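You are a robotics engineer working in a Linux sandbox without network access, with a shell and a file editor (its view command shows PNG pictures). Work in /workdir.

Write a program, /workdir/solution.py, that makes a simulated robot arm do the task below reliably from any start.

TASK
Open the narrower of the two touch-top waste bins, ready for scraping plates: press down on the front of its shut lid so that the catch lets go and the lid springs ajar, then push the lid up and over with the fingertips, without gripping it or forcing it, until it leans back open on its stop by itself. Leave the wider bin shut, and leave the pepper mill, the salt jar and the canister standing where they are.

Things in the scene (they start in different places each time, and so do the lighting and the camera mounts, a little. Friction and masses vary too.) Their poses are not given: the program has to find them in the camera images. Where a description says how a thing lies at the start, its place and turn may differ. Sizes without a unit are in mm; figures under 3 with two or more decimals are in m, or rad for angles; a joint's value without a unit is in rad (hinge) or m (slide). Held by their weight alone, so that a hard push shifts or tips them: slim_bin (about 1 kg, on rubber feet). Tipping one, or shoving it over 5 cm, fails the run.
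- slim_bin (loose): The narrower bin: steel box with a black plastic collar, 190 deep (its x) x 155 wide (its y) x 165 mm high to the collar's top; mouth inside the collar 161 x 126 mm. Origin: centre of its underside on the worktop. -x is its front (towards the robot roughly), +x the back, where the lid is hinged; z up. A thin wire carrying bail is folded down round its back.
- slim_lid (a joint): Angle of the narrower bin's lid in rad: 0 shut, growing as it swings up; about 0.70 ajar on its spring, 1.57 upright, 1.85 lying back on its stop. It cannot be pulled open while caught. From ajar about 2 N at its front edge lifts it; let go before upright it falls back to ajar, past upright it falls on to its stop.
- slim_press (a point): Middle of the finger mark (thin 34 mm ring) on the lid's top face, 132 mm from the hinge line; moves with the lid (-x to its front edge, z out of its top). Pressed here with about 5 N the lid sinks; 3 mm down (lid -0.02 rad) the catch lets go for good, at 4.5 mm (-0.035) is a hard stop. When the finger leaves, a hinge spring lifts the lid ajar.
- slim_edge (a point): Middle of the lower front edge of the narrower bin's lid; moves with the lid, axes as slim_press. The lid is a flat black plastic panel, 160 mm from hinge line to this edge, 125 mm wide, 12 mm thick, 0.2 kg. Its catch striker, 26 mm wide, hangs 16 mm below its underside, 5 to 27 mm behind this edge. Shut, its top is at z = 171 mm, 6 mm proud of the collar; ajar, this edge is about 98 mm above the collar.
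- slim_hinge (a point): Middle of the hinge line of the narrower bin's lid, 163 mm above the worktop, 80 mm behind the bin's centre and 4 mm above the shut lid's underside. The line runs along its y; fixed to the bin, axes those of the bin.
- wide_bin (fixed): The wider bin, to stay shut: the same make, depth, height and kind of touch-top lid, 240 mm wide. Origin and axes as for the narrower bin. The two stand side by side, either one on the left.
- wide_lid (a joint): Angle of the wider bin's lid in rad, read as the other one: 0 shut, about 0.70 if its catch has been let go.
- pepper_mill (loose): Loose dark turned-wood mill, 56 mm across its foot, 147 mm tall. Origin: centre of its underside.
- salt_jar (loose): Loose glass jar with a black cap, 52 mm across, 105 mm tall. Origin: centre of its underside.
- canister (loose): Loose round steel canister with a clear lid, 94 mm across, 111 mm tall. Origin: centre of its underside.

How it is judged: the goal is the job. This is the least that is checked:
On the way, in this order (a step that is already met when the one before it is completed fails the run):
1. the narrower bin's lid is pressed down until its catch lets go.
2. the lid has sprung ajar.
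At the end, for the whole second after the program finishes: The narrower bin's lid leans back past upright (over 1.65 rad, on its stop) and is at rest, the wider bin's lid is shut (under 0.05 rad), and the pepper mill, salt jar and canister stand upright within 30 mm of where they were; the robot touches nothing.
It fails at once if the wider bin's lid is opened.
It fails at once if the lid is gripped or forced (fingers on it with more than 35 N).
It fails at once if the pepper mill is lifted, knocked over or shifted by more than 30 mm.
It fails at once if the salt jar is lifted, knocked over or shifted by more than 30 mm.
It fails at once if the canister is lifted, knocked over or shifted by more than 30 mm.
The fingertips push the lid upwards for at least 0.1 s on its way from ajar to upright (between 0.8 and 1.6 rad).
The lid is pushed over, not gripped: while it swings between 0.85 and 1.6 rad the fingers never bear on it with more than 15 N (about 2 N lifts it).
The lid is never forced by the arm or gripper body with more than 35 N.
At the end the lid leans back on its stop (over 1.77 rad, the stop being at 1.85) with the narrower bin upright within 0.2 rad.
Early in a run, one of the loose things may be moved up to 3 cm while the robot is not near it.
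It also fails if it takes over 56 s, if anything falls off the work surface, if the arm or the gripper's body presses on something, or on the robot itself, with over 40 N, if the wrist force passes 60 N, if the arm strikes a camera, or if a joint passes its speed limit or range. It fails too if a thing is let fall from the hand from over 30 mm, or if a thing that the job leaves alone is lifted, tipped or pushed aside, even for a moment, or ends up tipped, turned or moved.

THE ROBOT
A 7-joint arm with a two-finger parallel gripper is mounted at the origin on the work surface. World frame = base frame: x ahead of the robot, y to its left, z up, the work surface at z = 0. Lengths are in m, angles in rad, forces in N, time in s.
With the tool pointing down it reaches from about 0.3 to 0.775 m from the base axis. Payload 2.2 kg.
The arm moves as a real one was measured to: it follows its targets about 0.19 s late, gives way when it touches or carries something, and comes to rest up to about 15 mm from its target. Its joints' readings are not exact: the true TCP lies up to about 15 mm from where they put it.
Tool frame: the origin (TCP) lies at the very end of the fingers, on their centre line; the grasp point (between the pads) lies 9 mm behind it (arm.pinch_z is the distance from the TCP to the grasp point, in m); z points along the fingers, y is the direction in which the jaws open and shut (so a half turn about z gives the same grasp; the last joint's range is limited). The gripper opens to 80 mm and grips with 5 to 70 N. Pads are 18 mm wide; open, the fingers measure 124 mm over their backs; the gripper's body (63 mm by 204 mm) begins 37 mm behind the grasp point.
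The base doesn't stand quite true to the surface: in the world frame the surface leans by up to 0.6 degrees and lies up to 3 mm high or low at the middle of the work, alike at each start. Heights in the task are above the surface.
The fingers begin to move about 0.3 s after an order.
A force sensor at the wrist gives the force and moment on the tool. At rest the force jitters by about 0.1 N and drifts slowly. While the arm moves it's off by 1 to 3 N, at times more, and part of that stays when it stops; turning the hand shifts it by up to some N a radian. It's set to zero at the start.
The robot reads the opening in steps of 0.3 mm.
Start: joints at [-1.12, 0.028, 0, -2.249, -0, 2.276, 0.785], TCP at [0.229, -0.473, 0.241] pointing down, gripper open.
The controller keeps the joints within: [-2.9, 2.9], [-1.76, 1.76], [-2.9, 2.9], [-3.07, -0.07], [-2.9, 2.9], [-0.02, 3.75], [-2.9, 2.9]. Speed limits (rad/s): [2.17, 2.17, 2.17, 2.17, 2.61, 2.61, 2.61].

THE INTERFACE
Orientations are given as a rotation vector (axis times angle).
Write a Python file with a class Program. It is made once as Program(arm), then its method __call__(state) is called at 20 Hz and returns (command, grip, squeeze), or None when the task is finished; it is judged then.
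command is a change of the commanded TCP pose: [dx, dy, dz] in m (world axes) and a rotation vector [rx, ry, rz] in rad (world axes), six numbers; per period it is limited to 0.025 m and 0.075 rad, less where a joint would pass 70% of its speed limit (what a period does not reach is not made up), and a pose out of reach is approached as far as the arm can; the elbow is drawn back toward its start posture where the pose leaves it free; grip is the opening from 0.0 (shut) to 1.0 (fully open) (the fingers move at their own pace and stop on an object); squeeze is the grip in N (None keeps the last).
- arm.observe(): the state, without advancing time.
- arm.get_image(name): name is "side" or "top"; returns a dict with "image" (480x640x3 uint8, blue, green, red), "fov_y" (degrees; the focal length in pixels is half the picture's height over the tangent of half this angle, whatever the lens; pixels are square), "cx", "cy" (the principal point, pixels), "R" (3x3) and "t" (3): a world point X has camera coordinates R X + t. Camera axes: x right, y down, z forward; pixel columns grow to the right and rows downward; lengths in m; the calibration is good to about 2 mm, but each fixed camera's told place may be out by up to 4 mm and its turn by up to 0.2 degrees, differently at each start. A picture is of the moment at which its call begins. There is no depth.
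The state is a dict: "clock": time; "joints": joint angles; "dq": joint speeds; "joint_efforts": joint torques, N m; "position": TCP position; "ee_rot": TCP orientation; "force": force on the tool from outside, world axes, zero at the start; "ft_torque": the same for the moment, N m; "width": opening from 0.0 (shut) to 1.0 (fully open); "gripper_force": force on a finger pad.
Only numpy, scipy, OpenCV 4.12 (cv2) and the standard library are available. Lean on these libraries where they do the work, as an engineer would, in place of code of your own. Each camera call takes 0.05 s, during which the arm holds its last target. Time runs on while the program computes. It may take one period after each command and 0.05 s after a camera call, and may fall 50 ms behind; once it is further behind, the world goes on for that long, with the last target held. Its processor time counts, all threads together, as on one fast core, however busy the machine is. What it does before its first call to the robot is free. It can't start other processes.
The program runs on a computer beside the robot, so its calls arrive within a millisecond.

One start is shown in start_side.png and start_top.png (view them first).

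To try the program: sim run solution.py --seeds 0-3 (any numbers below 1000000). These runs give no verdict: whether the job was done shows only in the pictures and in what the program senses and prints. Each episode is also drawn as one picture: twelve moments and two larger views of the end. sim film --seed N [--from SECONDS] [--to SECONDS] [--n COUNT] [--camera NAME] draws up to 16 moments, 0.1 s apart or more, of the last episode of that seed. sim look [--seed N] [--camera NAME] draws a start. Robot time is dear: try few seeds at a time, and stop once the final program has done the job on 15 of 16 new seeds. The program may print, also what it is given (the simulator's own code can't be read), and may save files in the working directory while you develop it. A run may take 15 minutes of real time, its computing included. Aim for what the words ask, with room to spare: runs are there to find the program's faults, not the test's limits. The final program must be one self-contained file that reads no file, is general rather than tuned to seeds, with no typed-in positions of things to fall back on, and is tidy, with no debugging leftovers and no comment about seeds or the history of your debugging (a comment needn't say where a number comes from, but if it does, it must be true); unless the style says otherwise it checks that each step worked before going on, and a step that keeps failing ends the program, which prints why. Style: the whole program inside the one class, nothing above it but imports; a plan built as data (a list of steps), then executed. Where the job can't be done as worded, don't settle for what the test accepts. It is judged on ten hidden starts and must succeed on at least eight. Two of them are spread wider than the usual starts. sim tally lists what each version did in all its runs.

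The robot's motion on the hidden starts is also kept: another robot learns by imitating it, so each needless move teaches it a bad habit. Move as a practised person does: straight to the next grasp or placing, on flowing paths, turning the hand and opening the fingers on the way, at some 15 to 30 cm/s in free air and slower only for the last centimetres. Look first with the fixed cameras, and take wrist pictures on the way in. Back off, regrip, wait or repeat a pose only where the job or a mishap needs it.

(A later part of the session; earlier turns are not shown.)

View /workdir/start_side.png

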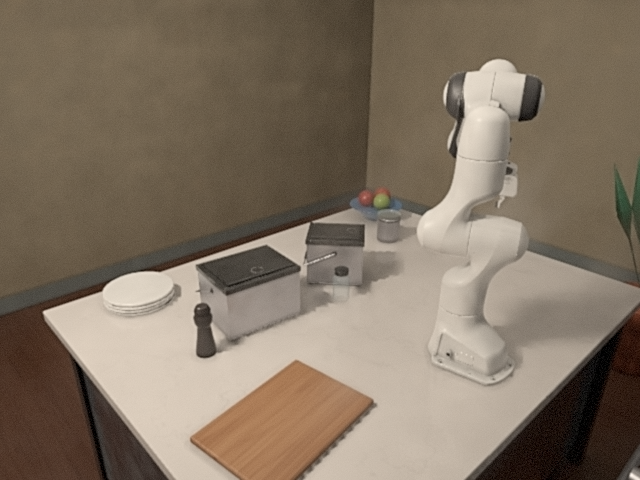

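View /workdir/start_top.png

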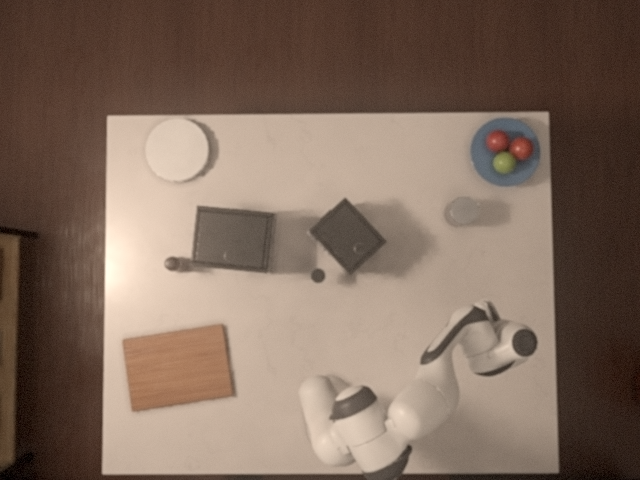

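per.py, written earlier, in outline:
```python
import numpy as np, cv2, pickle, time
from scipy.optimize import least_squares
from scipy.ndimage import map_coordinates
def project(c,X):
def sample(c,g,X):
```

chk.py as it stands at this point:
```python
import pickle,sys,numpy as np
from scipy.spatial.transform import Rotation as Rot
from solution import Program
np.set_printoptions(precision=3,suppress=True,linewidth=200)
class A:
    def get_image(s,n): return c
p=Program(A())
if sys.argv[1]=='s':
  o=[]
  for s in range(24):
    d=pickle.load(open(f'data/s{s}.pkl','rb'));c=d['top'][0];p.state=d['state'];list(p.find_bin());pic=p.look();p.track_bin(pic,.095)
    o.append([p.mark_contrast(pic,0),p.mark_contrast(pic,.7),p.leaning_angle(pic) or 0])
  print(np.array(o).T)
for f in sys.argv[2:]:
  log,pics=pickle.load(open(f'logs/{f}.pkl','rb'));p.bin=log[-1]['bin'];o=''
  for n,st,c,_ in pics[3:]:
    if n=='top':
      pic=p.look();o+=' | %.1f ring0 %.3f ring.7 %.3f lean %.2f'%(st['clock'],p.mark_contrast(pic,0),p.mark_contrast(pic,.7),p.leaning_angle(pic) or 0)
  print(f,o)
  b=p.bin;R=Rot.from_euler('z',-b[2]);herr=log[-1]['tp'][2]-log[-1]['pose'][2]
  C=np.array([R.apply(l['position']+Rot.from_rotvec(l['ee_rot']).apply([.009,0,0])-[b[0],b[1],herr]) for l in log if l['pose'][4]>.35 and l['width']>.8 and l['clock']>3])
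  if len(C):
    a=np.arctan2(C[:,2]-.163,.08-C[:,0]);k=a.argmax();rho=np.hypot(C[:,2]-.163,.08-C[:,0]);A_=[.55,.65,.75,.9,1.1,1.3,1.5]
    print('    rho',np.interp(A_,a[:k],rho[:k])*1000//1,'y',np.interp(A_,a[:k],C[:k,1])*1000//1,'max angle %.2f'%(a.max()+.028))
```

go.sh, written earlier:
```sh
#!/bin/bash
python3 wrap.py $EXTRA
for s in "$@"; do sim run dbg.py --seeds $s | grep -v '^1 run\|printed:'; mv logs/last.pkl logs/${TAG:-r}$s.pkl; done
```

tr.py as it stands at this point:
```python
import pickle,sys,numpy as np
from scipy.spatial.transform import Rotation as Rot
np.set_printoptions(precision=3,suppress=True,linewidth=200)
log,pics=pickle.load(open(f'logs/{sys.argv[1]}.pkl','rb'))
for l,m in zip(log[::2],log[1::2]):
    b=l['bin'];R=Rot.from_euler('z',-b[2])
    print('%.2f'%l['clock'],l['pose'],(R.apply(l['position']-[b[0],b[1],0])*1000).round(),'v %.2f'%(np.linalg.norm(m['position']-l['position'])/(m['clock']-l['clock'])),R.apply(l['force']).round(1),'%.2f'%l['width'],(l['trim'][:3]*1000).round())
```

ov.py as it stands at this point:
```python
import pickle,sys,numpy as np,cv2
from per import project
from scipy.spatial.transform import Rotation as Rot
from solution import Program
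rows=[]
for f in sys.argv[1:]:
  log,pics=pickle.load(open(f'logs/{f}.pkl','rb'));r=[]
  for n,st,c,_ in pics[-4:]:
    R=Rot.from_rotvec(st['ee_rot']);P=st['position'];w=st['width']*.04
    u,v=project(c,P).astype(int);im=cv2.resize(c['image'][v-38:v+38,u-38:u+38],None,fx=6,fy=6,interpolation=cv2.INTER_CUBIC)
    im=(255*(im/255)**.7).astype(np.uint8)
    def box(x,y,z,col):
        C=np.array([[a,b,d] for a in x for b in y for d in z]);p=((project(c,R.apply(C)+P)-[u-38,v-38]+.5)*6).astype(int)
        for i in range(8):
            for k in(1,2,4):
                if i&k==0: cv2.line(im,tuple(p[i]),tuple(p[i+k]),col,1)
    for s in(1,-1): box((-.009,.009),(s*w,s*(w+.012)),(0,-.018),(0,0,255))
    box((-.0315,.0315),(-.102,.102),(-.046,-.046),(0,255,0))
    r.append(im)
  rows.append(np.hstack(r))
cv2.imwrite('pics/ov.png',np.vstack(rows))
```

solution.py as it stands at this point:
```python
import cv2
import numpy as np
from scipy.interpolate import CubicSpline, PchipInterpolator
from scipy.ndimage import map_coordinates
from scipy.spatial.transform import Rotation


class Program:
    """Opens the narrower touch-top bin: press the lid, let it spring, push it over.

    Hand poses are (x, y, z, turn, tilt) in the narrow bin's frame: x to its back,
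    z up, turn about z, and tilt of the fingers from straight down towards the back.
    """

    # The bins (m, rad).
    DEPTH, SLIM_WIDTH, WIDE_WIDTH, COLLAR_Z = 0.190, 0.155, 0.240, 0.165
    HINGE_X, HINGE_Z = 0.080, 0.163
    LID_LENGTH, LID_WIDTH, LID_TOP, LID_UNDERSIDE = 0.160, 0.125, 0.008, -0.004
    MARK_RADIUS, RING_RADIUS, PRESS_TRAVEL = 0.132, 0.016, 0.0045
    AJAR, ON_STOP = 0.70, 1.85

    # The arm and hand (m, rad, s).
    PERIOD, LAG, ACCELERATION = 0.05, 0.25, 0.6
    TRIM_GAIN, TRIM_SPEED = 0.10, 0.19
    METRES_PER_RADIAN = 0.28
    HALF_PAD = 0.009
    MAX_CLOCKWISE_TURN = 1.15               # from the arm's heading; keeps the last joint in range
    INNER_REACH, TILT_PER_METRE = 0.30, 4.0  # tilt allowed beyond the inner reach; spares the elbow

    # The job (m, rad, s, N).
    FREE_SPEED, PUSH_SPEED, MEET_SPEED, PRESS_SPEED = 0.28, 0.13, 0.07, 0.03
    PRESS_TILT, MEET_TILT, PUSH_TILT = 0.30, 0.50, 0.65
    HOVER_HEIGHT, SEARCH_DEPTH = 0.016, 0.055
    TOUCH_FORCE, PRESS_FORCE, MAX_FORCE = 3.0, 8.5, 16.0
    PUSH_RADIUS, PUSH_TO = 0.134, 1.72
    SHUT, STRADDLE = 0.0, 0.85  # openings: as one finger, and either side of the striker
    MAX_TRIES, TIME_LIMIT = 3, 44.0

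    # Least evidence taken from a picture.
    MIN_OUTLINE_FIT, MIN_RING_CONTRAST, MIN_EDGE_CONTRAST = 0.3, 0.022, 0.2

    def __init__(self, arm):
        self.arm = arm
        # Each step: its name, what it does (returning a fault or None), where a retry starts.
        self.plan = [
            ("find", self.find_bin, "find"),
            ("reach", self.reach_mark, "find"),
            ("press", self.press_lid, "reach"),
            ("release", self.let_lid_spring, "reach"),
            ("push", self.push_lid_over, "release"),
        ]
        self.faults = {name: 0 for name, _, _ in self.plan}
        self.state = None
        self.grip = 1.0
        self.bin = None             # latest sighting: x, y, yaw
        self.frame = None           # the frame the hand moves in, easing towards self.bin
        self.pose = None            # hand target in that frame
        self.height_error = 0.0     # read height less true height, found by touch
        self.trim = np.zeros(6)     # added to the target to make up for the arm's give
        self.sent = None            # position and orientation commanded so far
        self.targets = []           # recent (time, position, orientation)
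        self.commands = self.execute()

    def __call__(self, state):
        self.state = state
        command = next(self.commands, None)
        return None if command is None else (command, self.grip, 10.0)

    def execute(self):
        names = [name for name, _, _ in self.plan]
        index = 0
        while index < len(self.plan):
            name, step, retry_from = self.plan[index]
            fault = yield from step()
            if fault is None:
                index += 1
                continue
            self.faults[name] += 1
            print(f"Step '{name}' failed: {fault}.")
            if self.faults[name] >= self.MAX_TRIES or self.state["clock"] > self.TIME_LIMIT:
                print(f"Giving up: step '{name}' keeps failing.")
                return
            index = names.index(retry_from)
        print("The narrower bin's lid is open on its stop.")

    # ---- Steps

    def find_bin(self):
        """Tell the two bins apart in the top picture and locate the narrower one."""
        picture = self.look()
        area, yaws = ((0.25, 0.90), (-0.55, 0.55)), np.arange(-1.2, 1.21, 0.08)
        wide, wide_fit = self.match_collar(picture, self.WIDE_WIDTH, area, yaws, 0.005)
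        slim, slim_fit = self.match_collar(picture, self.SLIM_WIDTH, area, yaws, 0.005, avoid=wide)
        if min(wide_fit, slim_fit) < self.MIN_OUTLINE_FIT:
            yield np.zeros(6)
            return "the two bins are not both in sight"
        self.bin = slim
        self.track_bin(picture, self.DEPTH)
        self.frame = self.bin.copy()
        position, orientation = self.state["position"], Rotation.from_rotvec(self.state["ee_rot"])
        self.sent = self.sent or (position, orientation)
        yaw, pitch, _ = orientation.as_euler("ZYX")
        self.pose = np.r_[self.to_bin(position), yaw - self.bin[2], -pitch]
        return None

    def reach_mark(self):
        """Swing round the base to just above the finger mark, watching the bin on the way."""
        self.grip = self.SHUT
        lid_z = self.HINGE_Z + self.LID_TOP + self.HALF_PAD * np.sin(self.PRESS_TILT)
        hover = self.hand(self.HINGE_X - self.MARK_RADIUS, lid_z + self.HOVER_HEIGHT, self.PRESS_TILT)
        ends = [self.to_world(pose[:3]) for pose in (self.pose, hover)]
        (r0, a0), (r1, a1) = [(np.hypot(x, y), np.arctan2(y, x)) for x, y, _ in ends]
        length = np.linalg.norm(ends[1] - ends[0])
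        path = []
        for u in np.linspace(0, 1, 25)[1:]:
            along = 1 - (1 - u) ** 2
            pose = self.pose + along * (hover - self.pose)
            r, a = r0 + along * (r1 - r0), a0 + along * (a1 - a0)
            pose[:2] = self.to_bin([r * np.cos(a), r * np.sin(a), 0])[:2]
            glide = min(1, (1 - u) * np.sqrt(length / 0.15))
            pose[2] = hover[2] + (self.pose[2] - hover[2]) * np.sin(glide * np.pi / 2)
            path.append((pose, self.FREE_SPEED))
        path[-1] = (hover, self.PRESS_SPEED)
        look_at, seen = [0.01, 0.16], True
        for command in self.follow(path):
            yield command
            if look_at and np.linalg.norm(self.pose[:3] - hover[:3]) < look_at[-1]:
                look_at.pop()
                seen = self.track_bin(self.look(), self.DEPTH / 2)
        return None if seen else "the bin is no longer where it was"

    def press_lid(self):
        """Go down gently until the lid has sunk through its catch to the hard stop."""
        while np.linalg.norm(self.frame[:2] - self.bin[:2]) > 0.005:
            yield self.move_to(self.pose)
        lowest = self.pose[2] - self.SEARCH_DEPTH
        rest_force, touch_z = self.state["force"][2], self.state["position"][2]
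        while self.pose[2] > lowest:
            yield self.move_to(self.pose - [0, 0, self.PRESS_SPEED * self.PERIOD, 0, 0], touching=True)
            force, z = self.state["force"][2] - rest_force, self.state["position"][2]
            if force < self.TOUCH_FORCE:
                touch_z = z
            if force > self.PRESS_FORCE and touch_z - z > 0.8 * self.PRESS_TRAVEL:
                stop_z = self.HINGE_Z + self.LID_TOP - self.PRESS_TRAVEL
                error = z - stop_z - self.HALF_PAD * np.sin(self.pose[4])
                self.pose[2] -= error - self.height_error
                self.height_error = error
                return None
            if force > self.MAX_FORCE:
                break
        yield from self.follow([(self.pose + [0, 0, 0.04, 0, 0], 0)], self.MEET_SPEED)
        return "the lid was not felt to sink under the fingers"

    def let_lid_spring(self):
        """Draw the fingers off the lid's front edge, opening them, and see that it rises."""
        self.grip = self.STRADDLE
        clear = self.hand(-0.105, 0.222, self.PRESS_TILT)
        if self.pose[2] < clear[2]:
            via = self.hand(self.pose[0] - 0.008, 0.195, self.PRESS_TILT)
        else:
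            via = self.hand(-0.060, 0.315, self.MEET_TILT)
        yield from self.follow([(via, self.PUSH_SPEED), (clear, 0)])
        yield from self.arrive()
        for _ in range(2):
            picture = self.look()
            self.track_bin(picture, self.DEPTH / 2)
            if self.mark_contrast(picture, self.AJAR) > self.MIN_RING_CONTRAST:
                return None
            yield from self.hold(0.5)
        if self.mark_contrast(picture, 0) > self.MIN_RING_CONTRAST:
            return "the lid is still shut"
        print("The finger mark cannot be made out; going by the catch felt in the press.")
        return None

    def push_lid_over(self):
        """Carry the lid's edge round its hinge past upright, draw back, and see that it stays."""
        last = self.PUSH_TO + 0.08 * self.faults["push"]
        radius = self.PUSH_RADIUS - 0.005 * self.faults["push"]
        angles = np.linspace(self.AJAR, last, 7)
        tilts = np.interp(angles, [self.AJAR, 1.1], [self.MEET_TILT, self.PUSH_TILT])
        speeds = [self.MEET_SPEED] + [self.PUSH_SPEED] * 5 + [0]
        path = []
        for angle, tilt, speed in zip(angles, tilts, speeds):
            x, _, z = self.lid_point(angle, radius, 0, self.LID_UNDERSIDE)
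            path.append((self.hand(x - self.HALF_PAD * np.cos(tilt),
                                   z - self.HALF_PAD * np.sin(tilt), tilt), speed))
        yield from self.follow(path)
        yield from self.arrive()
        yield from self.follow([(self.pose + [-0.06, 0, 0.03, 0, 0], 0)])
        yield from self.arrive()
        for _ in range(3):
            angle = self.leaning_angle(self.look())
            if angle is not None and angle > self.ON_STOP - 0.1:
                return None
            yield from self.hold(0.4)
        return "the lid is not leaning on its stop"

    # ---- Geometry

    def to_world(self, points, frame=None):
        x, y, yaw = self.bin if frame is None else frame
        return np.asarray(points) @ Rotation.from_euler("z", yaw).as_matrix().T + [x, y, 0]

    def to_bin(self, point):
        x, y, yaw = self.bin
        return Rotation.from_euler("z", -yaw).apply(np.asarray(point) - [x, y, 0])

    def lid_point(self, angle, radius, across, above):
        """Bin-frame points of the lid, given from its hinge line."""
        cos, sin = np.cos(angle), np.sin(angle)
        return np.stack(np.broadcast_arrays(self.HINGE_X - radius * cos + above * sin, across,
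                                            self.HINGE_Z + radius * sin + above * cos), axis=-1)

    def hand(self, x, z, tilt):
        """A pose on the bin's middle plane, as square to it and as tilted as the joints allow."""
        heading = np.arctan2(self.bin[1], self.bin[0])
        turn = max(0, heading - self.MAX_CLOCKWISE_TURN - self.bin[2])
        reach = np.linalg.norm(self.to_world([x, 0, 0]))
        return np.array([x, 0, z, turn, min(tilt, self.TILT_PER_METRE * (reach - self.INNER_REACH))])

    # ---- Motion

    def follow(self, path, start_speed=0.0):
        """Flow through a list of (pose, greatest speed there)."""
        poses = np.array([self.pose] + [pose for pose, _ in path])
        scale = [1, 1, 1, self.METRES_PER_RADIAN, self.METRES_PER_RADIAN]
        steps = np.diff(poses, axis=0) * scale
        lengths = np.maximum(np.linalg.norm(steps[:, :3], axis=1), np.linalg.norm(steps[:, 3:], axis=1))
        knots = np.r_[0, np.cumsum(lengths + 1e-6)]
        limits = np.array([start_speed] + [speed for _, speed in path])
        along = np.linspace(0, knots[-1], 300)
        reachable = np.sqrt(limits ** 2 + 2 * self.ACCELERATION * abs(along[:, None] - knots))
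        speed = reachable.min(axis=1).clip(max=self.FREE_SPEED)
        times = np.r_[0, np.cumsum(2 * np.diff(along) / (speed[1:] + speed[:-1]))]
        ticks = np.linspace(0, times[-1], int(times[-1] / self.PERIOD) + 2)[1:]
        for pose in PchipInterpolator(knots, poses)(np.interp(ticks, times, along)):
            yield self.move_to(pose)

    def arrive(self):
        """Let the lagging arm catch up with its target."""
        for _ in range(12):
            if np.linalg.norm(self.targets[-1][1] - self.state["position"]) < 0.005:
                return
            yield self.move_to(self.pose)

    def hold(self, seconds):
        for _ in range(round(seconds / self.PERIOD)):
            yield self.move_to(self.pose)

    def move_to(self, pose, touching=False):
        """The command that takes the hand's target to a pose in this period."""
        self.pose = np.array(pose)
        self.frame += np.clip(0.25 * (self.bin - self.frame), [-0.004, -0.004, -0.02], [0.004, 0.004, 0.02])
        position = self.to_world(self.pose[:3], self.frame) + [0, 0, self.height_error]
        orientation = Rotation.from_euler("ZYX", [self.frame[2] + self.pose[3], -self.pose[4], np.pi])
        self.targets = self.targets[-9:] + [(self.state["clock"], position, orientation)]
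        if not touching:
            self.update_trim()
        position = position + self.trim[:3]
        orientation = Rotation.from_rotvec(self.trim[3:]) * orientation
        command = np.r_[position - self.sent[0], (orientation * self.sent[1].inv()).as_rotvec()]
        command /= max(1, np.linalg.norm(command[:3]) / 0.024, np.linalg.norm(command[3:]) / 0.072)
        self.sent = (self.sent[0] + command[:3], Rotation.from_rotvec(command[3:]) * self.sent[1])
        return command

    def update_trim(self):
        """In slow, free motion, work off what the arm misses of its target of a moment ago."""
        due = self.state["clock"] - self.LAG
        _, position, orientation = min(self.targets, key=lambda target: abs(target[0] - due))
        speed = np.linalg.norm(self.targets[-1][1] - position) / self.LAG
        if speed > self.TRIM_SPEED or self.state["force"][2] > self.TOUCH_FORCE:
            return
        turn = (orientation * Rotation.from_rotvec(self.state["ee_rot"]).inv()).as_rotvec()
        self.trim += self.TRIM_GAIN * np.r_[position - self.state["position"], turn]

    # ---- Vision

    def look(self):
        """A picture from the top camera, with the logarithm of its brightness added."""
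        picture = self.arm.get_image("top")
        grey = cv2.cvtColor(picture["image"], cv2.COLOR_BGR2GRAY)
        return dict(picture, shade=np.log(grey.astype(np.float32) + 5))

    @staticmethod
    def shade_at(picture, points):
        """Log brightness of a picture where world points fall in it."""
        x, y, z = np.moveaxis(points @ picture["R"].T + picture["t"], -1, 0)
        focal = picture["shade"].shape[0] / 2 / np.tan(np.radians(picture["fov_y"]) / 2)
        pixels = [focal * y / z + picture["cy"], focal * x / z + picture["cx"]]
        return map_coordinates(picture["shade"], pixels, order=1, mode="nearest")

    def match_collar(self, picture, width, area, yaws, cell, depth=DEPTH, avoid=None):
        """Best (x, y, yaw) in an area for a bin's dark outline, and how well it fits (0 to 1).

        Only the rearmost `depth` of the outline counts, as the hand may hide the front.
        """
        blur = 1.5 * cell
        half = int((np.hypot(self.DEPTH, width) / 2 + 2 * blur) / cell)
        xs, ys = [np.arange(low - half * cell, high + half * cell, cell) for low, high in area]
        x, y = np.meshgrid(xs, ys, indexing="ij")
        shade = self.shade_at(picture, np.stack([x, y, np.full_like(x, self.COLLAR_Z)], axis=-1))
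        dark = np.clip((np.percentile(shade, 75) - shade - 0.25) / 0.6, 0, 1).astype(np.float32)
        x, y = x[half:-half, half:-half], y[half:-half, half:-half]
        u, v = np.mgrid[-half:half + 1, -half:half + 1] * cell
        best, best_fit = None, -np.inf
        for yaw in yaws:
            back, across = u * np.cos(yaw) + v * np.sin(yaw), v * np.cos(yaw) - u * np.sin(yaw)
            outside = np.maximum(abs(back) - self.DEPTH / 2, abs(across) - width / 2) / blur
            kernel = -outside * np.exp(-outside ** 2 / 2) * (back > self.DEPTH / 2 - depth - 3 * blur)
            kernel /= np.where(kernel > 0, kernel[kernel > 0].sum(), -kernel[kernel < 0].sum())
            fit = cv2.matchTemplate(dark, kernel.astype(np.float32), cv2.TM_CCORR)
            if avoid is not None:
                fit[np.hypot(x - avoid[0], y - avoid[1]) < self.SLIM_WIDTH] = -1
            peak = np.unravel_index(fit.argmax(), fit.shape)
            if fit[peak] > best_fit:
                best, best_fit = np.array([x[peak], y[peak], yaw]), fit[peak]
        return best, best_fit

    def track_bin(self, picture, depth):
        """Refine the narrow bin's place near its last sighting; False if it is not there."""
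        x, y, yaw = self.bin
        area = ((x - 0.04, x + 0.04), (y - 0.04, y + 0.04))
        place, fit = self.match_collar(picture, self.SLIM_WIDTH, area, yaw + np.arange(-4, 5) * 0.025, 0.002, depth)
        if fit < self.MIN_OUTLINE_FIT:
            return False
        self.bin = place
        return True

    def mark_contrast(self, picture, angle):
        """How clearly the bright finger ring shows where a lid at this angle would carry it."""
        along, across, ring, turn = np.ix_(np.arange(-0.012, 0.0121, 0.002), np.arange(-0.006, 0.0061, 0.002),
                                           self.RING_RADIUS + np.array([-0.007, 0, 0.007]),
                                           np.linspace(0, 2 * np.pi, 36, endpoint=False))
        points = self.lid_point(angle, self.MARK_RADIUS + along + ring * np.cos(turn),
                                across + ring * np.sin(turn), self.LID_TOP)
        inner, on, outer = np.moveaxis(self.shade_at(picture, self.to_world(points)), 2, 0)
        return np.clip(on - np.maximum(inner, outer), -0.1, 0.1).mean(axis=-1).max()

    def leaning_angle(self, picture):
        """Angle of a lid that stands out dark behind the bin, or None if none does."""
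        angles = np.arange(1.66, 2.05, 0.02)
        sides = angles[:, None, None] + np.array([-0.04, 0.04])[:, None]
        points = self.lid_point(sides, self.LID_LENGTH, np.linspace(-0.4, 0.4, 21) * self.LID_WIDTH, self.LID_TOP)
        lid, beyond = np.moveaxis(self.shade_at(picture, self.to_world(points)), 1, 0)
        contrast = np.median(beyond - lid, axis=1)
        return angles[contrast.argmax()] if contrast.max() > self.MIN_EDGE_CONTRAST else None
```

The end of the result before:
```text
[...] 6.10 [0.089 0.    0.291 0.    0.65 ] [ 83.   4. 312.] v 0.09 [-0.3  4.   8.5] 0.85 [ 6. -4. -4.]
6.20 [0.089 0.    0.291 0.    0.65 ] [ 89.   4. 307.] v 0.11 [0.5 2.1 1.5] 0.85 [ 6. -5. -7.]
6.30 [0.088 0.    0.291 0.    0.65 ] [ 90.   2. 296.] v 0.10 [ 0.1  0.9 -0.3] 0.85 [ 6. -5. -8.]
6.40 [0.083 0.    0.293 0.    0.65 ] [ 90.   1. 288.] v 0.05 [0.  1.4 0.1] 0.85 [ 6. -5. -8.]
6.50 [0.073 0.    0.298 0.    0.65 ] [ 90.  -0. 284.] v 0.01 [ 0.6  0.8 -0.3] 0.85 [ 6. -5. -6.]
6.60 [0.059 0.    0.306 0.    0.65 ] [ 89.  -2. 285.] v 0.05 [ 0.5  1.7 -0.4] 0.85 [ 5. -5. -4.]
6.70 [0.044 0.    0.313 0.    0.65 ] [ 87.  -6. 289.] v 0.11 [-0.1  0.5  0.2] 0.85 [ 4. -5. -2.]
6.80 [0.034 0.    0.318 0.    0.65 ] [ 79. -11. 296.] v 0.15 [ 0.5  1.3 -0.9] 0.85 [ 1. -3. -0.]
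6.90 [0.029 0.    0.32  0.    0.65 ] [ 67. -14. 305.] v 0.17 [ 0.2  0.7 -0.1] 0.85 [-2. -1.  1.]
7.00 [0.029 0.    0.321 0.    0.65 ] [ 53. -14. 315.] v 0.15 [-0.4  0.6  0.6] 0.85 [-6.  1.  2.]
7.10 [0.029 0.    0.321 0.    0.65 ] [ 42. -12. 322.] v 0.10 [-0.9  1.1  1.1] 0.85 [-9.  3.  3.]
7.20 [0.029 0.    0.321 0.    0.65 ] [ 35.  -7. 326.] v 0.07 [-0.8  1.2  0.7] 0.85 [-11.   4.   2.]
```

```bash
cd /workdir; cat > frc.py <<'E'
import pickle,sys,numpy as np
from scipy.spatial.transform import Rotation as Rot
np.set_printoptions(precision=1,suppress=True,linewidth=200)
for f in sys.argv[1:]:
    log,pics=pickle.load(open(f'logs/{f}.pkl','rb'));R=Rot.from_euler('z',-log[-1]['bin'][2])
    L=[l for l in log if l['pose'][4]>.301 and l['width']>.8 and l['clock']>3]
    F=R.apply([l['force'] for l in L]);F=F-F[:3].mean(0);print(f,'push force change: min',F.min(0),'max',F.max(0),'norm %.1f'%np.linalg.norm(F,axis=1).max())
E
python3 frc.py r1 r3 r5 r7 r9 r11 r15 r21 r22
sim film --seed 1 --from 4.9 --to 6.4 --n 16 --camera side
```

```text
r1 push force change: min [-4.3 -1.  -1.3] max [1.2 3.1 9.8] norm 10.2
r3 push force change: min [-1.8 -0.9 -1.3] max [1.7 1.  0.8] norm 2.1
r5 push force change: min [-1.7 -0.8 -1.5] max [2.  1.3 0.9] norm 2.4
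r7 push force change: min [-2.6 -1.1 -1.2] max [1.4 1.  0.8] norm 2.7
r9 push force change: min [-2.6 -0.6 -1.4] max [1.1 1.6 1.2] norm 3.1
r11 push force change: min [-2.1 -1.1 -1.3] max [1.  0.7 1.1] norm 2.3
r15 push force change: min [-1.9 -1.4 -1.1] max [1.4 0.6 1.1] norm 2.3
r21 push force change: min [-1.3 -0.8 -1.3] max [1.8 0.9 0.6] norm 2.1
r22 push force change: min [-2.2 -0.5 -1.2] max [1.  1.2 1. ] norm 2.3
picture: /workdir/pics/part_0_1.png
```

View /workdir/pics/part_0_1.png

```bash
cd /workdir; cat > peek.txt <<'E'
_mv=Program.move_to
def _peek(s,pose,touching=False):
    c=_mv(s,pose,touching)
    s.n=getattr(s,'n',0)+1
    if s.grip>.5 and s.state['clock']>3 and pose[4]>.45 and s.n%3==0:
        st=s.arm.observe()
        s.pics.append(('side',st,s.arm.get_image('side'),None));st=s.arm.observe();s.pics.append(('top',st,s.arm.get_image('top'),None))
    return c
Program.move_to=_peek
E
EXTRA=peek.txt TAG=p ./go.sh 1; cat > ov2.py <<'E'
import pickle,sys,numpy as np,cv2
from per import project
log,pics=pickle.load(open(f'logs/{sys.argv[1]}.pkl','rb'));r={'top':[],'side':[]}
for n,st,c,b in pics:
    if b is not None or st['clock']<3: continue
    u,v=project(c,st['position']).astype(int);im=cv2.resize(c['image'][v-30:v+30,u-30:u+30],None,fx=5,fy=5,interpolation=cv2.INTER_CUBIC)
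    im=(255*(im/255)**.6).astype(np.uint8);cv2.circle(im,tuple(((project(c,st['position'])-[u-30,v-30]+.5)*5).astype(int)),2,(0,0,255),-1)
    cv2.putText(im,'%.1f %s'%(st['clock'],st['force'].round(1)),(3,15),0,.5,(0,255,255));r[n].append(im)
cv2.imwrite('pics/ov.png',np.vstack([np.hstack(r[k][i:i+6]+[im*0]*(6-len(r[k][i:i+6]))) for i in(0,6) for k in r]))
E
python3 ov2.py p1
```

View /workdir/pics/ov.png

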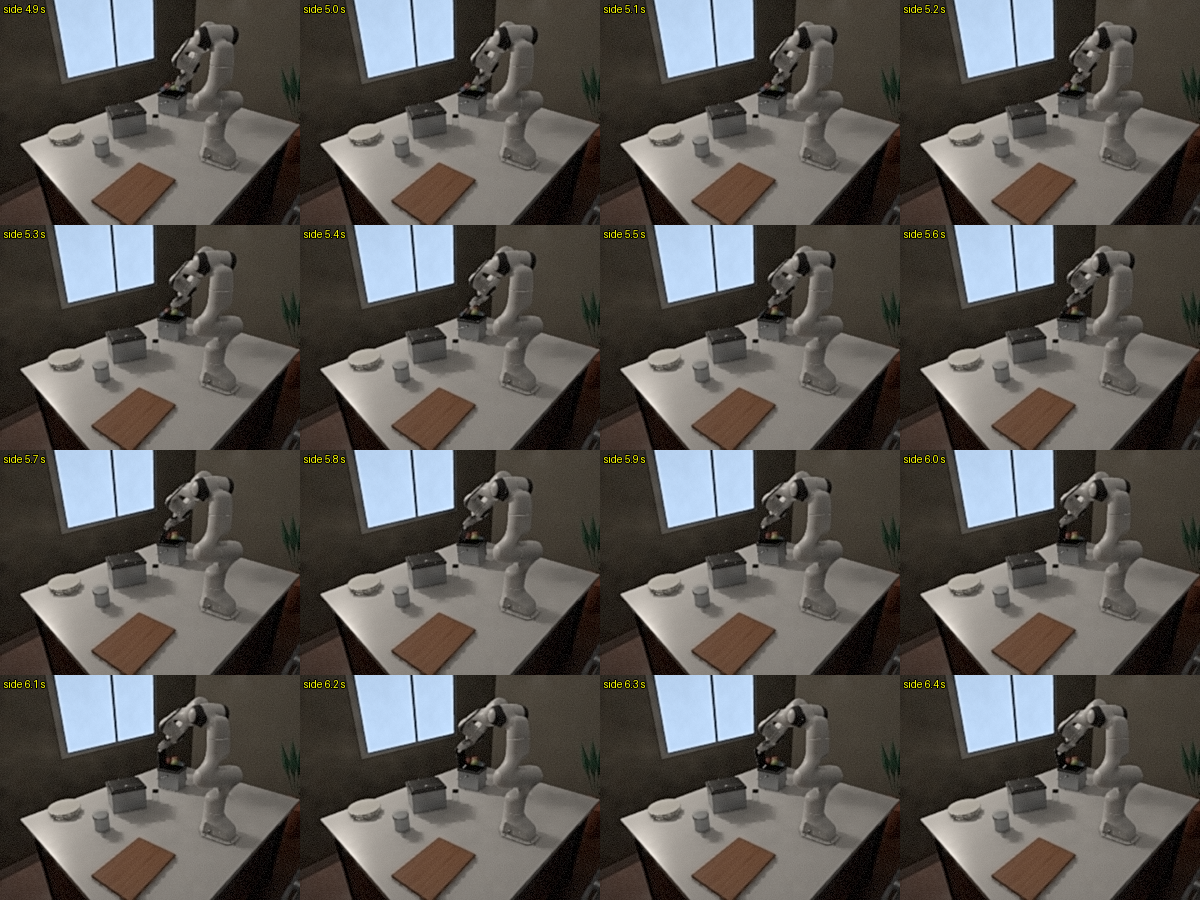

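```text
seed 1: ran (9.7 s)
  peaks (forces smoothed over 0.04 s; joint_speed as a share of its limit): {'wrist_N': 14.07, 'joint_speed': 0.34}
     0.0 [ 0.545 -0.278  0.215] True 1.1 [ 0.545 -0.278  0.215] True 1.9 [ 0.545 -0.278  0.215] True 4.3 [ 0.545 -0.278  0.215] TrueThe narrower bin's lid is open on its stop.
      herr 0.0028 trim [-0.01   0.002  0.002  0.003  0.009  0.003] q4 -2.39 q6 2.68 q7 0.79 q3 0.26
seed 1 drawn, picture: /workdir/pics/film_44_1.png
```

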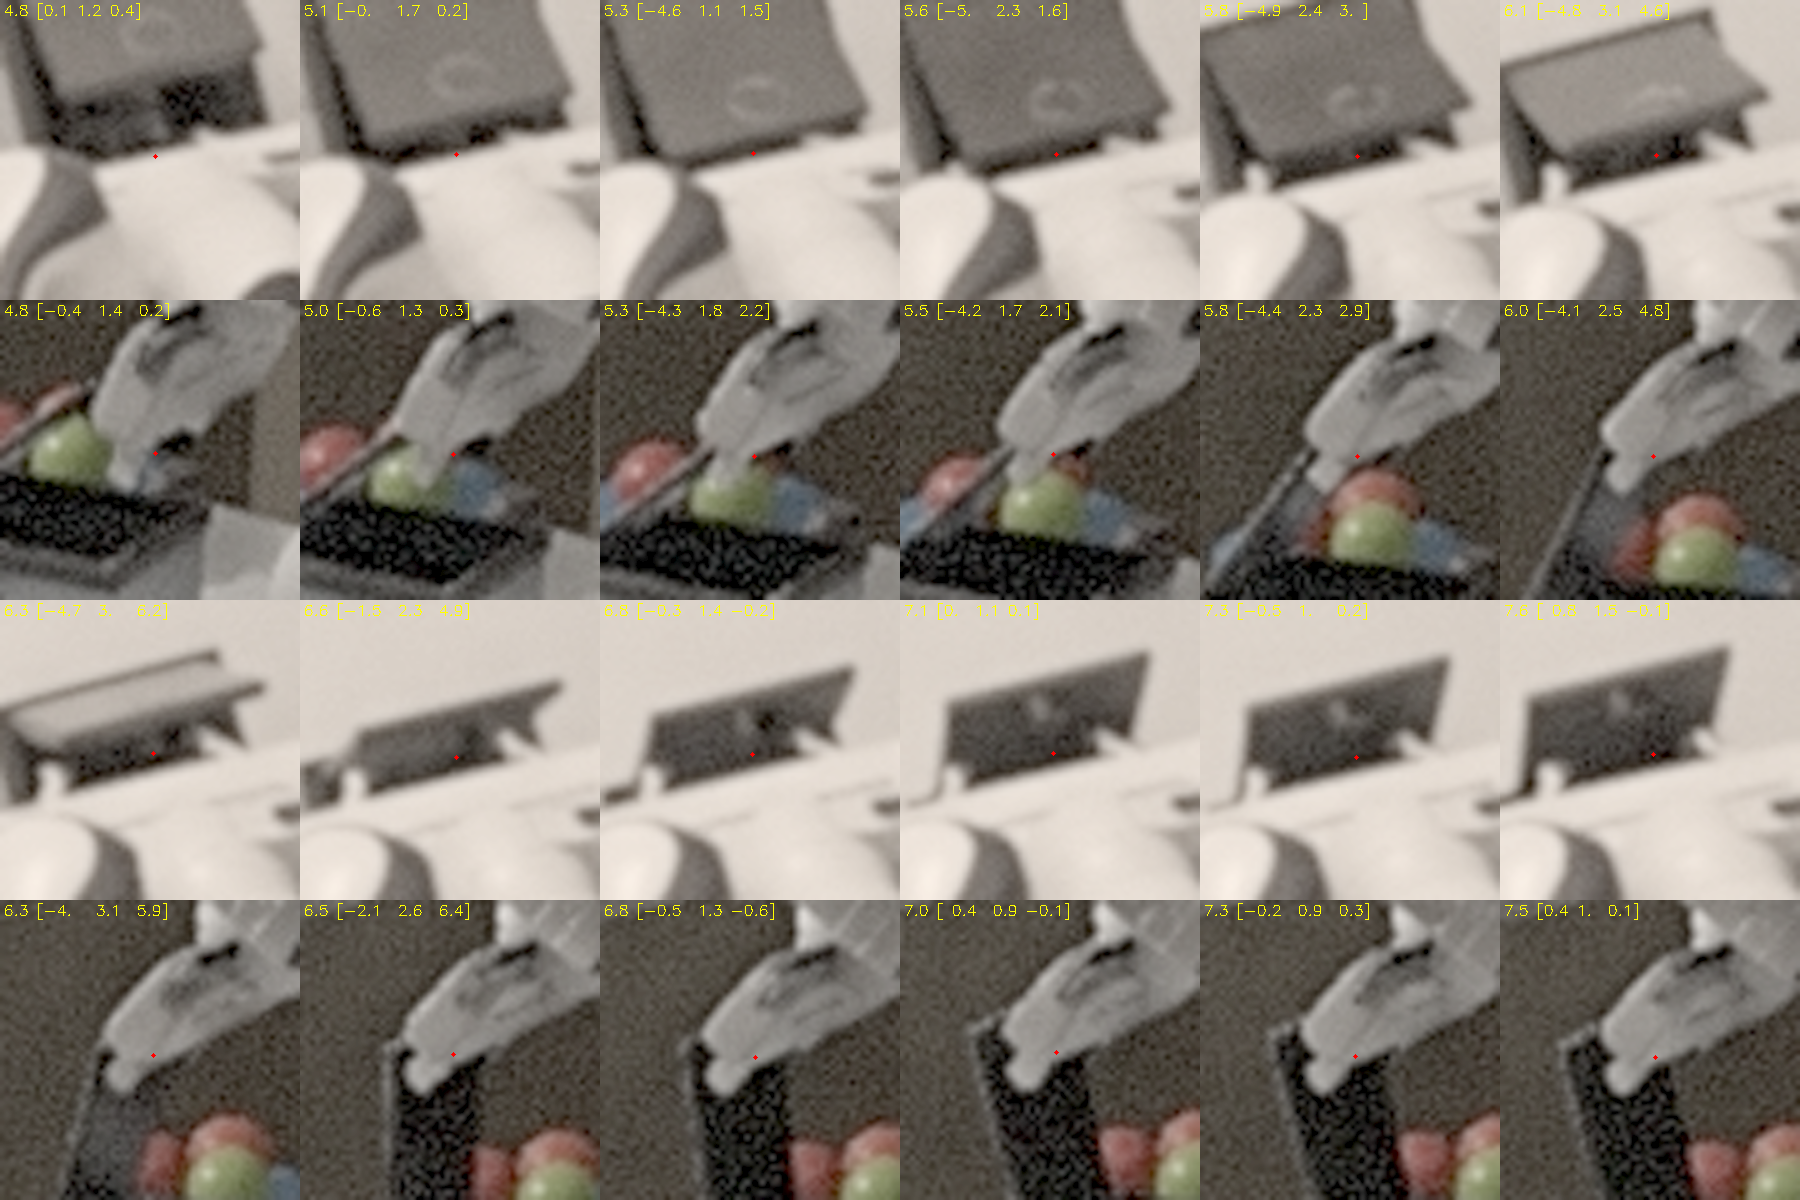

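```bash
cd /workdir; cat > lag.py <<'E'
import pickle,numpy as np
from scipy.spatial.transform import Rotation as Rot
np.set_printoptions(precision=4,suppress=True,linewidth=200)
E_=[];V=[];Ac=[]
for f in 'r3 r5 r7 r9 r11 r15 r21 r22 n1 n17'.split():
    log,_=pickle.load(open(f'logs/{f}.pkl','rb'));log=log[:-1]
    t=np.array([l['clock'] for l in log]);P=np.array([l['position'] for l in log]);S=P[0]+np.cumsum([l['cmd'][:3] for l in log],0)
    v=np.gradient(P,t,axis=0);a=np.gradient(v,t,axis=0)
    for i,l in enumerate(log):
        if i<2 or np.linalg.norm(l['force'])>3 or l['grip' if 0 else 'width']<.3 or t[i]<3: continue
        R=Rot.from_euler('z',-np.arctan2(P[i,1],P[i,0]));E_.append(R.apply(S[i-1]-P[i]));V.append(R.apply(v[i]));Ac.append(R.apply(a[i]))
E_,V,Ac=map(np.array,(E_,V,Ac))
for k in range(3):
    X=np.c_[V,np.tanh(V/.015),Ac[:,k],np.ones(len(V))];w=np.linalg.lstsq(X,E_[:,k],rcond=None)[0];print('rtz'[k],w,np.std(E_[:,k]-X@w))
E
python3 lag.py
```

```text
r [ 0.198  -0.0003  0.0108  0.0088 -0.0001 -0.0011  0.0249 -0.0026] 0.0031697271548738995
t [-0.0068  0.1424 -0.0051  0.0004  0.0021 -0.0003  0.0172  0.0011] 0.0018689975080395987
z [-0.0056  0.01    0.1691 -0.0023 -0.0007 -0.0011  0.0211  0.002 ] 0.002092680410822082
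```

```bash
cd /workdir; python3 - <<'E'
s=open('solution.py').read()
def rep(a,b):
    global s
    assert s.count(a)==1,a
    s=s.replace(a,b)
rep("= 0.05, 0.25, 0.6","= 0.05, 0.23, 0.6")
rep("    TRIM_GAIN, TRIM_SPEED = 0.10, 0.19\n","    TRIM_GAIN, TRIM_SPEED = 0.08, 0.19\n    RADIAL_PLAY = 0.009                     # how far friction holds the arm back in reaching\n")
rep("SHUT, STRADDLE = 0.0, 0.85 ","SHUT, STRADDLE = 0.0, 1.0 ")
rep("    PUSH_RADIUS, PUSH_TO = 0.134, 1.72\n","    PUSH_RADIUS, PUSH_TO = 0.136, 1.72\n    SNAG_FORCE, JAM_FORCE, GIVE_PER_NEWTON = 2.5, 11.0, 0.001\n")
rep("        self.sent = None ","        self.play = 0.0             # radial lead that takes up the arm's friction\n        self.sent = None ")
rep("""        self.targets = self.targets[-9:] + [(self.state["clock"], position, orientation)]
""","""        outward = np.r_[position[:2], 0] / np.hypot(*position[:2])
        if self.targets:
            step = (position - self.targets[-1][1]) @ outward
            self.play = np.clip(self.play + 0.7 * step, -self.RADIAL_PLAY, self.RADIAL_PLAY)
        self.targets = self.targets[-9:] + [(self.state["clock"], position, orientation)]
""")
rep("position = position + self.trim[:3]","position = position + self.trim[:3] + self.play * outward")
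rep("""        yield from self.follow(path)
        yield from self.arrive()
""","""        rest_force = self.state["force"].copy()
        for command in self.follow(path):
            yield command
            force = self.state["force"] - rest_force
            if np.linalg.norm(force) > self.JAM_FORCE:
                return "the lid resists"
            # A finger that bears down has snagged on the striker: let the hand ride higher.
            self.height_error += self.GIVE_PER_NEWTON * max(0, force[2] - self.SNAG_FORCE)
        yield from self.arrive()
""")
rep("via = self.hand(-0.060, 0.315, self.MEET_TILT)","via = self.hand(-0.070, self.pose[2], self.MEET_TILT)")
open('solution.py','w').write(s)
E
./go.sh 1 21 22 0 | grep -v drawn; python3 chk.py x r1 r21 r22 r0; python3 frc.py r1 r21 r22 r0; python3 tr.py r1 | tail -n +15
```

```text
seed 1: ran (8.8 s)
  peaks (forces smoothed over 0.04 s; joint_speed as a share of its limit): {'wrist_N': 14.42, 'joint_speed': 0.33}
     0.0 [ 0.545 -0.278  0.215] True 1.1 [ 0.545 -0.278  0.215] True 1.9 [ 0.545 -0.278  0.215] True 4.2 [ 0.545 -0.278  0.215] True 4.8 [ 0.545 -0.278  0.215] TrueThe narrower bin's lid is open on its stop.
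      herr 0.0030 trim [-0.006  0.002  0.002  0.002  0.001 -0.006] q4 -2.41 q6 2.67 q7 0.79 q3 0.27
seed 21: ran (9.9 s)
  peaks (forces smoothed over 0.04 s; joint_speed as a share of its limit): {'wrist_N': 11.98, 'joint_speed': 0.23}
     0.0 [ 0.627  0.173 -0.535] True 2.8 [ 0.623  0.175 -0.51 ] True 3.5 [ 0.621  0.175 -0.51 ] True 5.8 [ 0.621  0.175 -0.51 ] TrueThe narrower bin's lid is open on its stop.
      herr 0.0022 trim [-0.006  0.     0.002  0.01   0.001 -0.001] q4 -2.25 q6 2.55 q7 2.25 q3 0.32
seed 22: ran (8.55 s)
  peaks (forces smoothed over 0.04 s; joint_speed as a share of its limit): {'wrist_N': 13.51, 'joint_speed': 0.33}
     0.0 [ 0.482 -0.103  0.425] True 1.3 [ 0.478 -0.105  0.425] True 2.0 [ 0.478 -0.105  0.45 ] True 4.5 [ 0.478 -0.105  0.45 ] TrueThe narrower bin's lid is open on its stop.
      herr 0.0016 trim [-0.007  0.002  0.003  0.011 -0.001 -0.014] q4 -2.77 q6 2.76 q7 0.79 q3 0.17
seed 0: ran (9.85 s)
  peaks (forces smoothed over 0.04 s; joint_speed as a share of its limit): {'wrist_N': 14.29, 'joint_speed': 0.36}
     0.0 [ 0.502  0.217 -0.135] True 2.7 [ 0.498  0.217 -0.11 ] True 3.4 [ 0.498  0.217 -0.11 ] True 5.8 [ 0.498  0.217 -0.11 ] TrueThe narrower bin's lid is open on its stop.
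      herr 0.0006 trim [-0.006 -0.001  0.003  0.006  0.001  0.005] q4 -2.68 q6 2.79 q7 2.08 q3 0.56
r1  | 4.2 ring0 -0.032 ring.7 0.012 lean 0.00 | 4.8 ring0 -0.019 ring.7 0.076 lean 0.00 | 7.4 ring0 -0.027 ring.7 -0.007 lean 1.82
    rho [151. 138. 132. 132. 134. 136. 138.] y [-2. -3. -4. -4. -3. -1.  2.] max angle 1.74
r21  | 5.8 ring0 0.030 ring.7 0.025 lean 0.00 | 8.5 ring0 -0.023 ring.7 -0.020 lean 1.86
    rho [152. 140. 134. 134. 136. 138. 138.] y [-6. -5. -2. -1. -1. -2. -2.] max angle 1.73
r22  | 4.5 ring0 0.022 ring.7 0.084 lean 0.00 | 7.2 ring0 -0.011 ring.7 -0.015 lean 1.82
    rho [153. 141. 134. 133. 135. 137. 137.] y [ 0. -1. -2. -3. -2. -1. -1.] max angle 1.74
r0  | 5.8 ring0 0.020 ring.7 0.083 lean 0.00 | 8.4 ring0 -0.019 ring.7 -0.025 lean 1.84
    rho [155. 142. 133. 133. 134. 136. 137.] y [-1. -1.  0.  1.  0. -1. -2.] max angle 1.75
r1 push force change: min [-2.2 -1.1 -1.2] max [1.2 1.3 1.1] norm 2.2
r21 push force change: min [-1.1 -0.6 -1.5] max [2.4 1.1 0.5] norm 2.6
r22 push force change: min [-1.6 -0.9 -1.1] max [1.4 0.6 1.3] norm 1.7
r0 push force change: min [-1.9 -0.8 -1.7] max [1.5 0.9 0.7] norm 2.2
1.50 [-0.084 -0.025  0.227 -0.159  0.264] [-128.  -60.  243.] v 0.25 [0.2 0.4 0.2] 0.01 [ 0. -0. -0.]
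1.60 [-0.067 -0.012  0.217 -0.077  0.283] [-106.  -47.  239.] v 0.26 [ 0.2  1.9 -0.4] 0.01 [ 0. -0. -0.]
1.70 [-0.057 -0.004  0.206 -0.025  0.294] [-86. -33. 234.] v 0.25 [0.  0.8 0.3] 0.01 [ 0. -0. -0.]
1.80 [-0.053 -0.     0.196 -0.003  0.299] [-68. -20. 226.] v 0.21 [0.6 2.2 1.4] 0.01 [-0. -0. -0.]
1.95 [-0.052  0.     0.19   0.     0.3  ] [-51.  -7. 210.] v 0.12 [ 2.   2.1 -0.3] 0.01 [-2. -0. -1.]
2.05 [-0.052  0.     0.187  0.     0.3  ] [-47.  -4. 200.] v 0.08 [0.9 1.7 0.1] 0.01 [-2. -0. -1.]
2.15 [-0.052  0.     0.184  0.     0.3  ] [-47.  -5. 193.] v 0.05 [ 0.4  1.4 -0.4] 0.01 [-2. -0. -1.]
2.25 [-0.052  0.     0.181  0.     0.3  ] [-47.  -5. 188.] v 0.03 [ 0.8  1.2 -0.1] 0.01 [-2. -0. -1.]
2.35 [-0.052  0.     0.178  0.     0.3  ] [-47.  -5. 186.] v 0.02 [0.5 1.2 0.2] 0.01 [-2. -0. -1.]
2.45 [-0.052  0.     0.175  0.     0.3  ] [-47.  -6. 184.] v 0.02 [0.4 1.1 0.4] 0.01 [-2. -0. -1.]
2.55 [-0.052  0.     0.172  0.     0.3  ] [-47.  -6. 181.] v 0.03 [0.3 1.3 0.2] 0.01 [-2. -0. -1.]
2.65 [-0.052  0.     0.169  0.     0.3  ] [-47.  -6. 179.] v 0.03 [0.4 1.4 0.6] 0.01 [-2. -0. -1.]
2.75 [-0.052  0.     0.166  0.     0.3  ] [-47.  -6. 176.] v 0.00 [-1.5  2.6  5.2] 0.01 [-2. -0. -1.]
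2.85 [-0.052  0.     0.163  0.     0.3  ] [-47.  -6. 176.] v 0.00 [-1.6  2.9  5.2] 0.01 [-2. -0. -1.]
2.95 [-0.052  0.     0.16   0.     0.3  ] [-47.  -6. 176.] v 0.01 [-1.5  2.6  5.2] 0.01 [-2. -0. -1.]
3.05 [-0.052  0.     0.157  0.     0.3  ] [-47.  -6. 175.] v 0.02 [-1.4  2.3  5.7] 0.01 [-2. -0. -1.]
3.15 [-0.052  0.     0.154  0.     0.3  ] [-47.  -6. 173.] v 0.01 [-1.3  2.7  6.5] 0.01 [-2. -0. -1.]
3.25 [-0.052  0.     0.154  0.     0.3  ] [-47.  -6. 172.] v 0.00 [-4.4  5.3 12.6] 0.01 [-2. -0. -1.]
3.35 [-0.053  0.     0.163  0.     0.3  ] [-47.  -6. 172.] v 0.00 [-5.   5.3 13.4] 0.01 [-2. -0. -1.]
3.45 [-0.055  0.     0.178  0.     0.3  ] [-47.  -6. 172.] v 0.01 [-4.1  5.4  9. ] 0.01 [-2. -0. -1.]
3.55 [-0.059  0.     0.192  0.     0.3  ] [-47.  -6. 173.] v 0.02 [0.7 1.8 1.7] 0.03 [-2.  0. -2.]
3.65 [-0.064  0.     0.202  0.     0.3  ] [-47.  -8. 176.] v 0.06 [ 0.6  1.6 -0.4] 0.14 [-3.  1. -3.]
3.75 [-0.078  0.     0.212  0.     0.3  ] [-48.  -9. 183.] v 0.10 [2.  1.4 0.1] 0.26 [-5.  2. -2.]
3.85 [-0.092  0.     0.218  0.     0.3  ] [-53.  -9. 192.] v 0.14 [2.3 1.2 0. ] 0.39 [-6.  3. -1.]
3.95 [-0.102  0.     0.221  0.     0.3  ] [-65.  -6. 202.] v 0.20 [ 0.8  0.9 -0.6] 0.51 [-8.  4.  1.]
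4.05 [-0.105  0.     0.222  0.     0.3  ] [-83.  -3. 211.] v 0.19 [0.4 1.7 0.6] 0.63 [-8.  5.  2.]
4.15 [-0.105  0.     0.222  0.     0.3  ] [-99.  -0. 219.] v 0.13 [-0.3  0.8  0.8] 0.76 [-8.  5.  3.]
4.30 [-0.105  0.     0.222  0.     0.3  ] [-111.    4.  225.] v 0.04 [-0.2  1.4  0.6] 0.95 [-7.  5.  3.]
4.40 [-0.105  0.     0.222  0.     0.3  ] [-113.    6.  227.] v 0.01 [-0.1  1.5  0.5] 0.99 [-6.  4.  3.]
4.50 [-0.105  0.     0.222  0.     0.3  ] [-114.    6.  226.] v 0.00 [0.3 1.3 0.3] 1.00 [-4.  3.  2.]
4.60 [-0.105  0.     0.222  0.     0.3  ] [-114.    7.  226.] v 0.00 [ 0.5  1.  -0.1] 1.00 [-3.  3.  2.]
4.70 [-0.105  0.     0.222  0.     0.3  ] [-113.    7.  226.] v 0.00 [0.1 0.9 0.1] 1.00 [-1.  2.  2.]
4.85 [-0.102  0.     0.222  0.     0.308] [-113.    7.  226.] v 0.00 [0.5 1.1 0.1] 1.00 [0. 1. 2.]
4.95 [-0.092  0.     0.223  0.     0.331] [-113.    7.  226.] v 0.02 [-0.   0.8  0.1] 1.00 [2. 0. 1.]
5.05 [-0.077  0.     0.226  0.     0.371] [-110.    7.  227.] v 0.08 [-0.9  1.4  0.1] 1.00 [ 3. -1.  1.]
5.15 [-0.058  0.     0.232  0.     0.425] [-101.    6.  230.] v 0.15 [-0.5  1.3  0.5] 1.00 [ 4. -1.  0.]
5.25 [-0.044  0.     0.238  0.     0.469] [-84.   3. 234.] v 0.21 [-0.3  1.6 -0.8] 1.00 [ 4. -1.  0.]
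5.35 [-0.035  0.     0.243  0.     0.498] [-64.  -0. 240.] v 0.20 [ 0.2 -0.   0.5] 1.00 [ 4. -2. -1.]
5.45 [-0.028  0.     0.249  0.     0.524] [-46.  -2. 244.] v 0.14 [1.1 0.7 0.2] 1.00 [ 3. -1. -2.]
5.55 [-0.019  0.     0.259  0.     0.563] [-35.  -3. 247.] v 0.08 [-0.4  1.4  0.7] 1.00 [ 2. -1. -2.]
5.65 [-0.006  0.     0.269  0.     0.61 ] [-27.  -4. 250.] v 0.09 [-1.2  1.7 -0.5] 1.00 [ 1. -1. -3.]
5.75 [0.006 0.    0.276 0.    0.636] [-19.  -4. 256.] v 0.13 [-1.1  2.4  0. ] 1.00 [ 1. -0. -3.]
5.85 [0.02  0.    0.283 0.    0.65 ] [ -9.  -4. 265.] v 0.14 [-0.5  0.8 -0.8] 1.00 [-0.  0. -3.]
5.95 [0.034 0.    0.288 0.    0.65 ] [  2.  -3. 274.] v 0.14 [-1.2  0.9 -1. ] 1.00 [-1.  1. -2.]
6.05 [0.048 0.    0.291 0.    0.65 ] [ 14.  -2. 282.] v 0.14 [-0.4  0.1  0.3] 1.00 [-1.  1. -2.]
6.15 [0.064 0.    0.293 0.    0.65 ] [ 27.  -1. 289.] v 0.15 [-0.5  0.8  0. ] 1.00 [-1.  1. -2.]
6.25 [0.077 0.    0.293 0.    0.65 ] [ 41.   0. 294.] v 0.15 [-0.5  1.3  0.8] 1.00 [-1.  1. -2.]
6.35 [0.086 0.    0.293 0.    0.65 ] [ 56.   1. 297.] v 0.15 [-0.8  0.7  0.1] 1.00 [-1.  1. -2.]
6.45 [0.089 0.    0.293 0.    0.65 ] [ 70.   2. 299.] v 0.13 [0.5 0.8 0.5] 1.00 [-1.  1. -3.]
6.55 [0.089 0.    0.293 0.    0.65 ] [ 82.   3. 298.] v 0.09 [0.8 1.8 0.9] 1.00 [-1.  0. -3.]
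6.65 [0.087 0.    0.294 0.    0.65 ] [ 89.   3. 296.] v 0.04 [0.6 1.2 0.5] 1.00 [-1. -0. -3.]
6.75 [0.079 0.    0.298 0.    0.65 ] [ 91.   1. 294.] v 0.02 [0.4 0.9 0.3] 1.00 [-1. -0. -3.]
6.85 [0.067 0.    0.304 0.    0.65 ] [ 91.   0. 293.] v 0.02 [0.3 1.4 0.5] 1.00 [-1. -1. -2.]
6.95 [0.051 0.    0.312 0.    0.65 ] [ 89.  -2. 294.] v 0.08 [0.8 1.4 0.3] 1.00 [-2. -1. -2.]
7.05 [0.039 0.    0.318 0.    0.65 ] [ 80.  -4. 297.] v 0.16 [ 1.6  0.8 -0.7] 1.00 [-3. -0. -1.]
7.15 [0.032 0.    0.321 0.    0.65 ] [ 65.  -6. 304.] v 0.19 [0.2 1.9 0.1] 1.00 [-4.  0.  0.]
7.25 [0.029 0.    0.323 0.    0.65 ] [ 49.  -6. 312.] v 0.17 [-0.7  0.8  0.2] 1.00 [-5.  1.  1.]
7.35 [0.029 0.    0.323 0.    0.65 ] [ 36.  -4. 320.] v 0.12 [-1.5  0.6  1. ] 1.00 [-6.  2.  2.]
```

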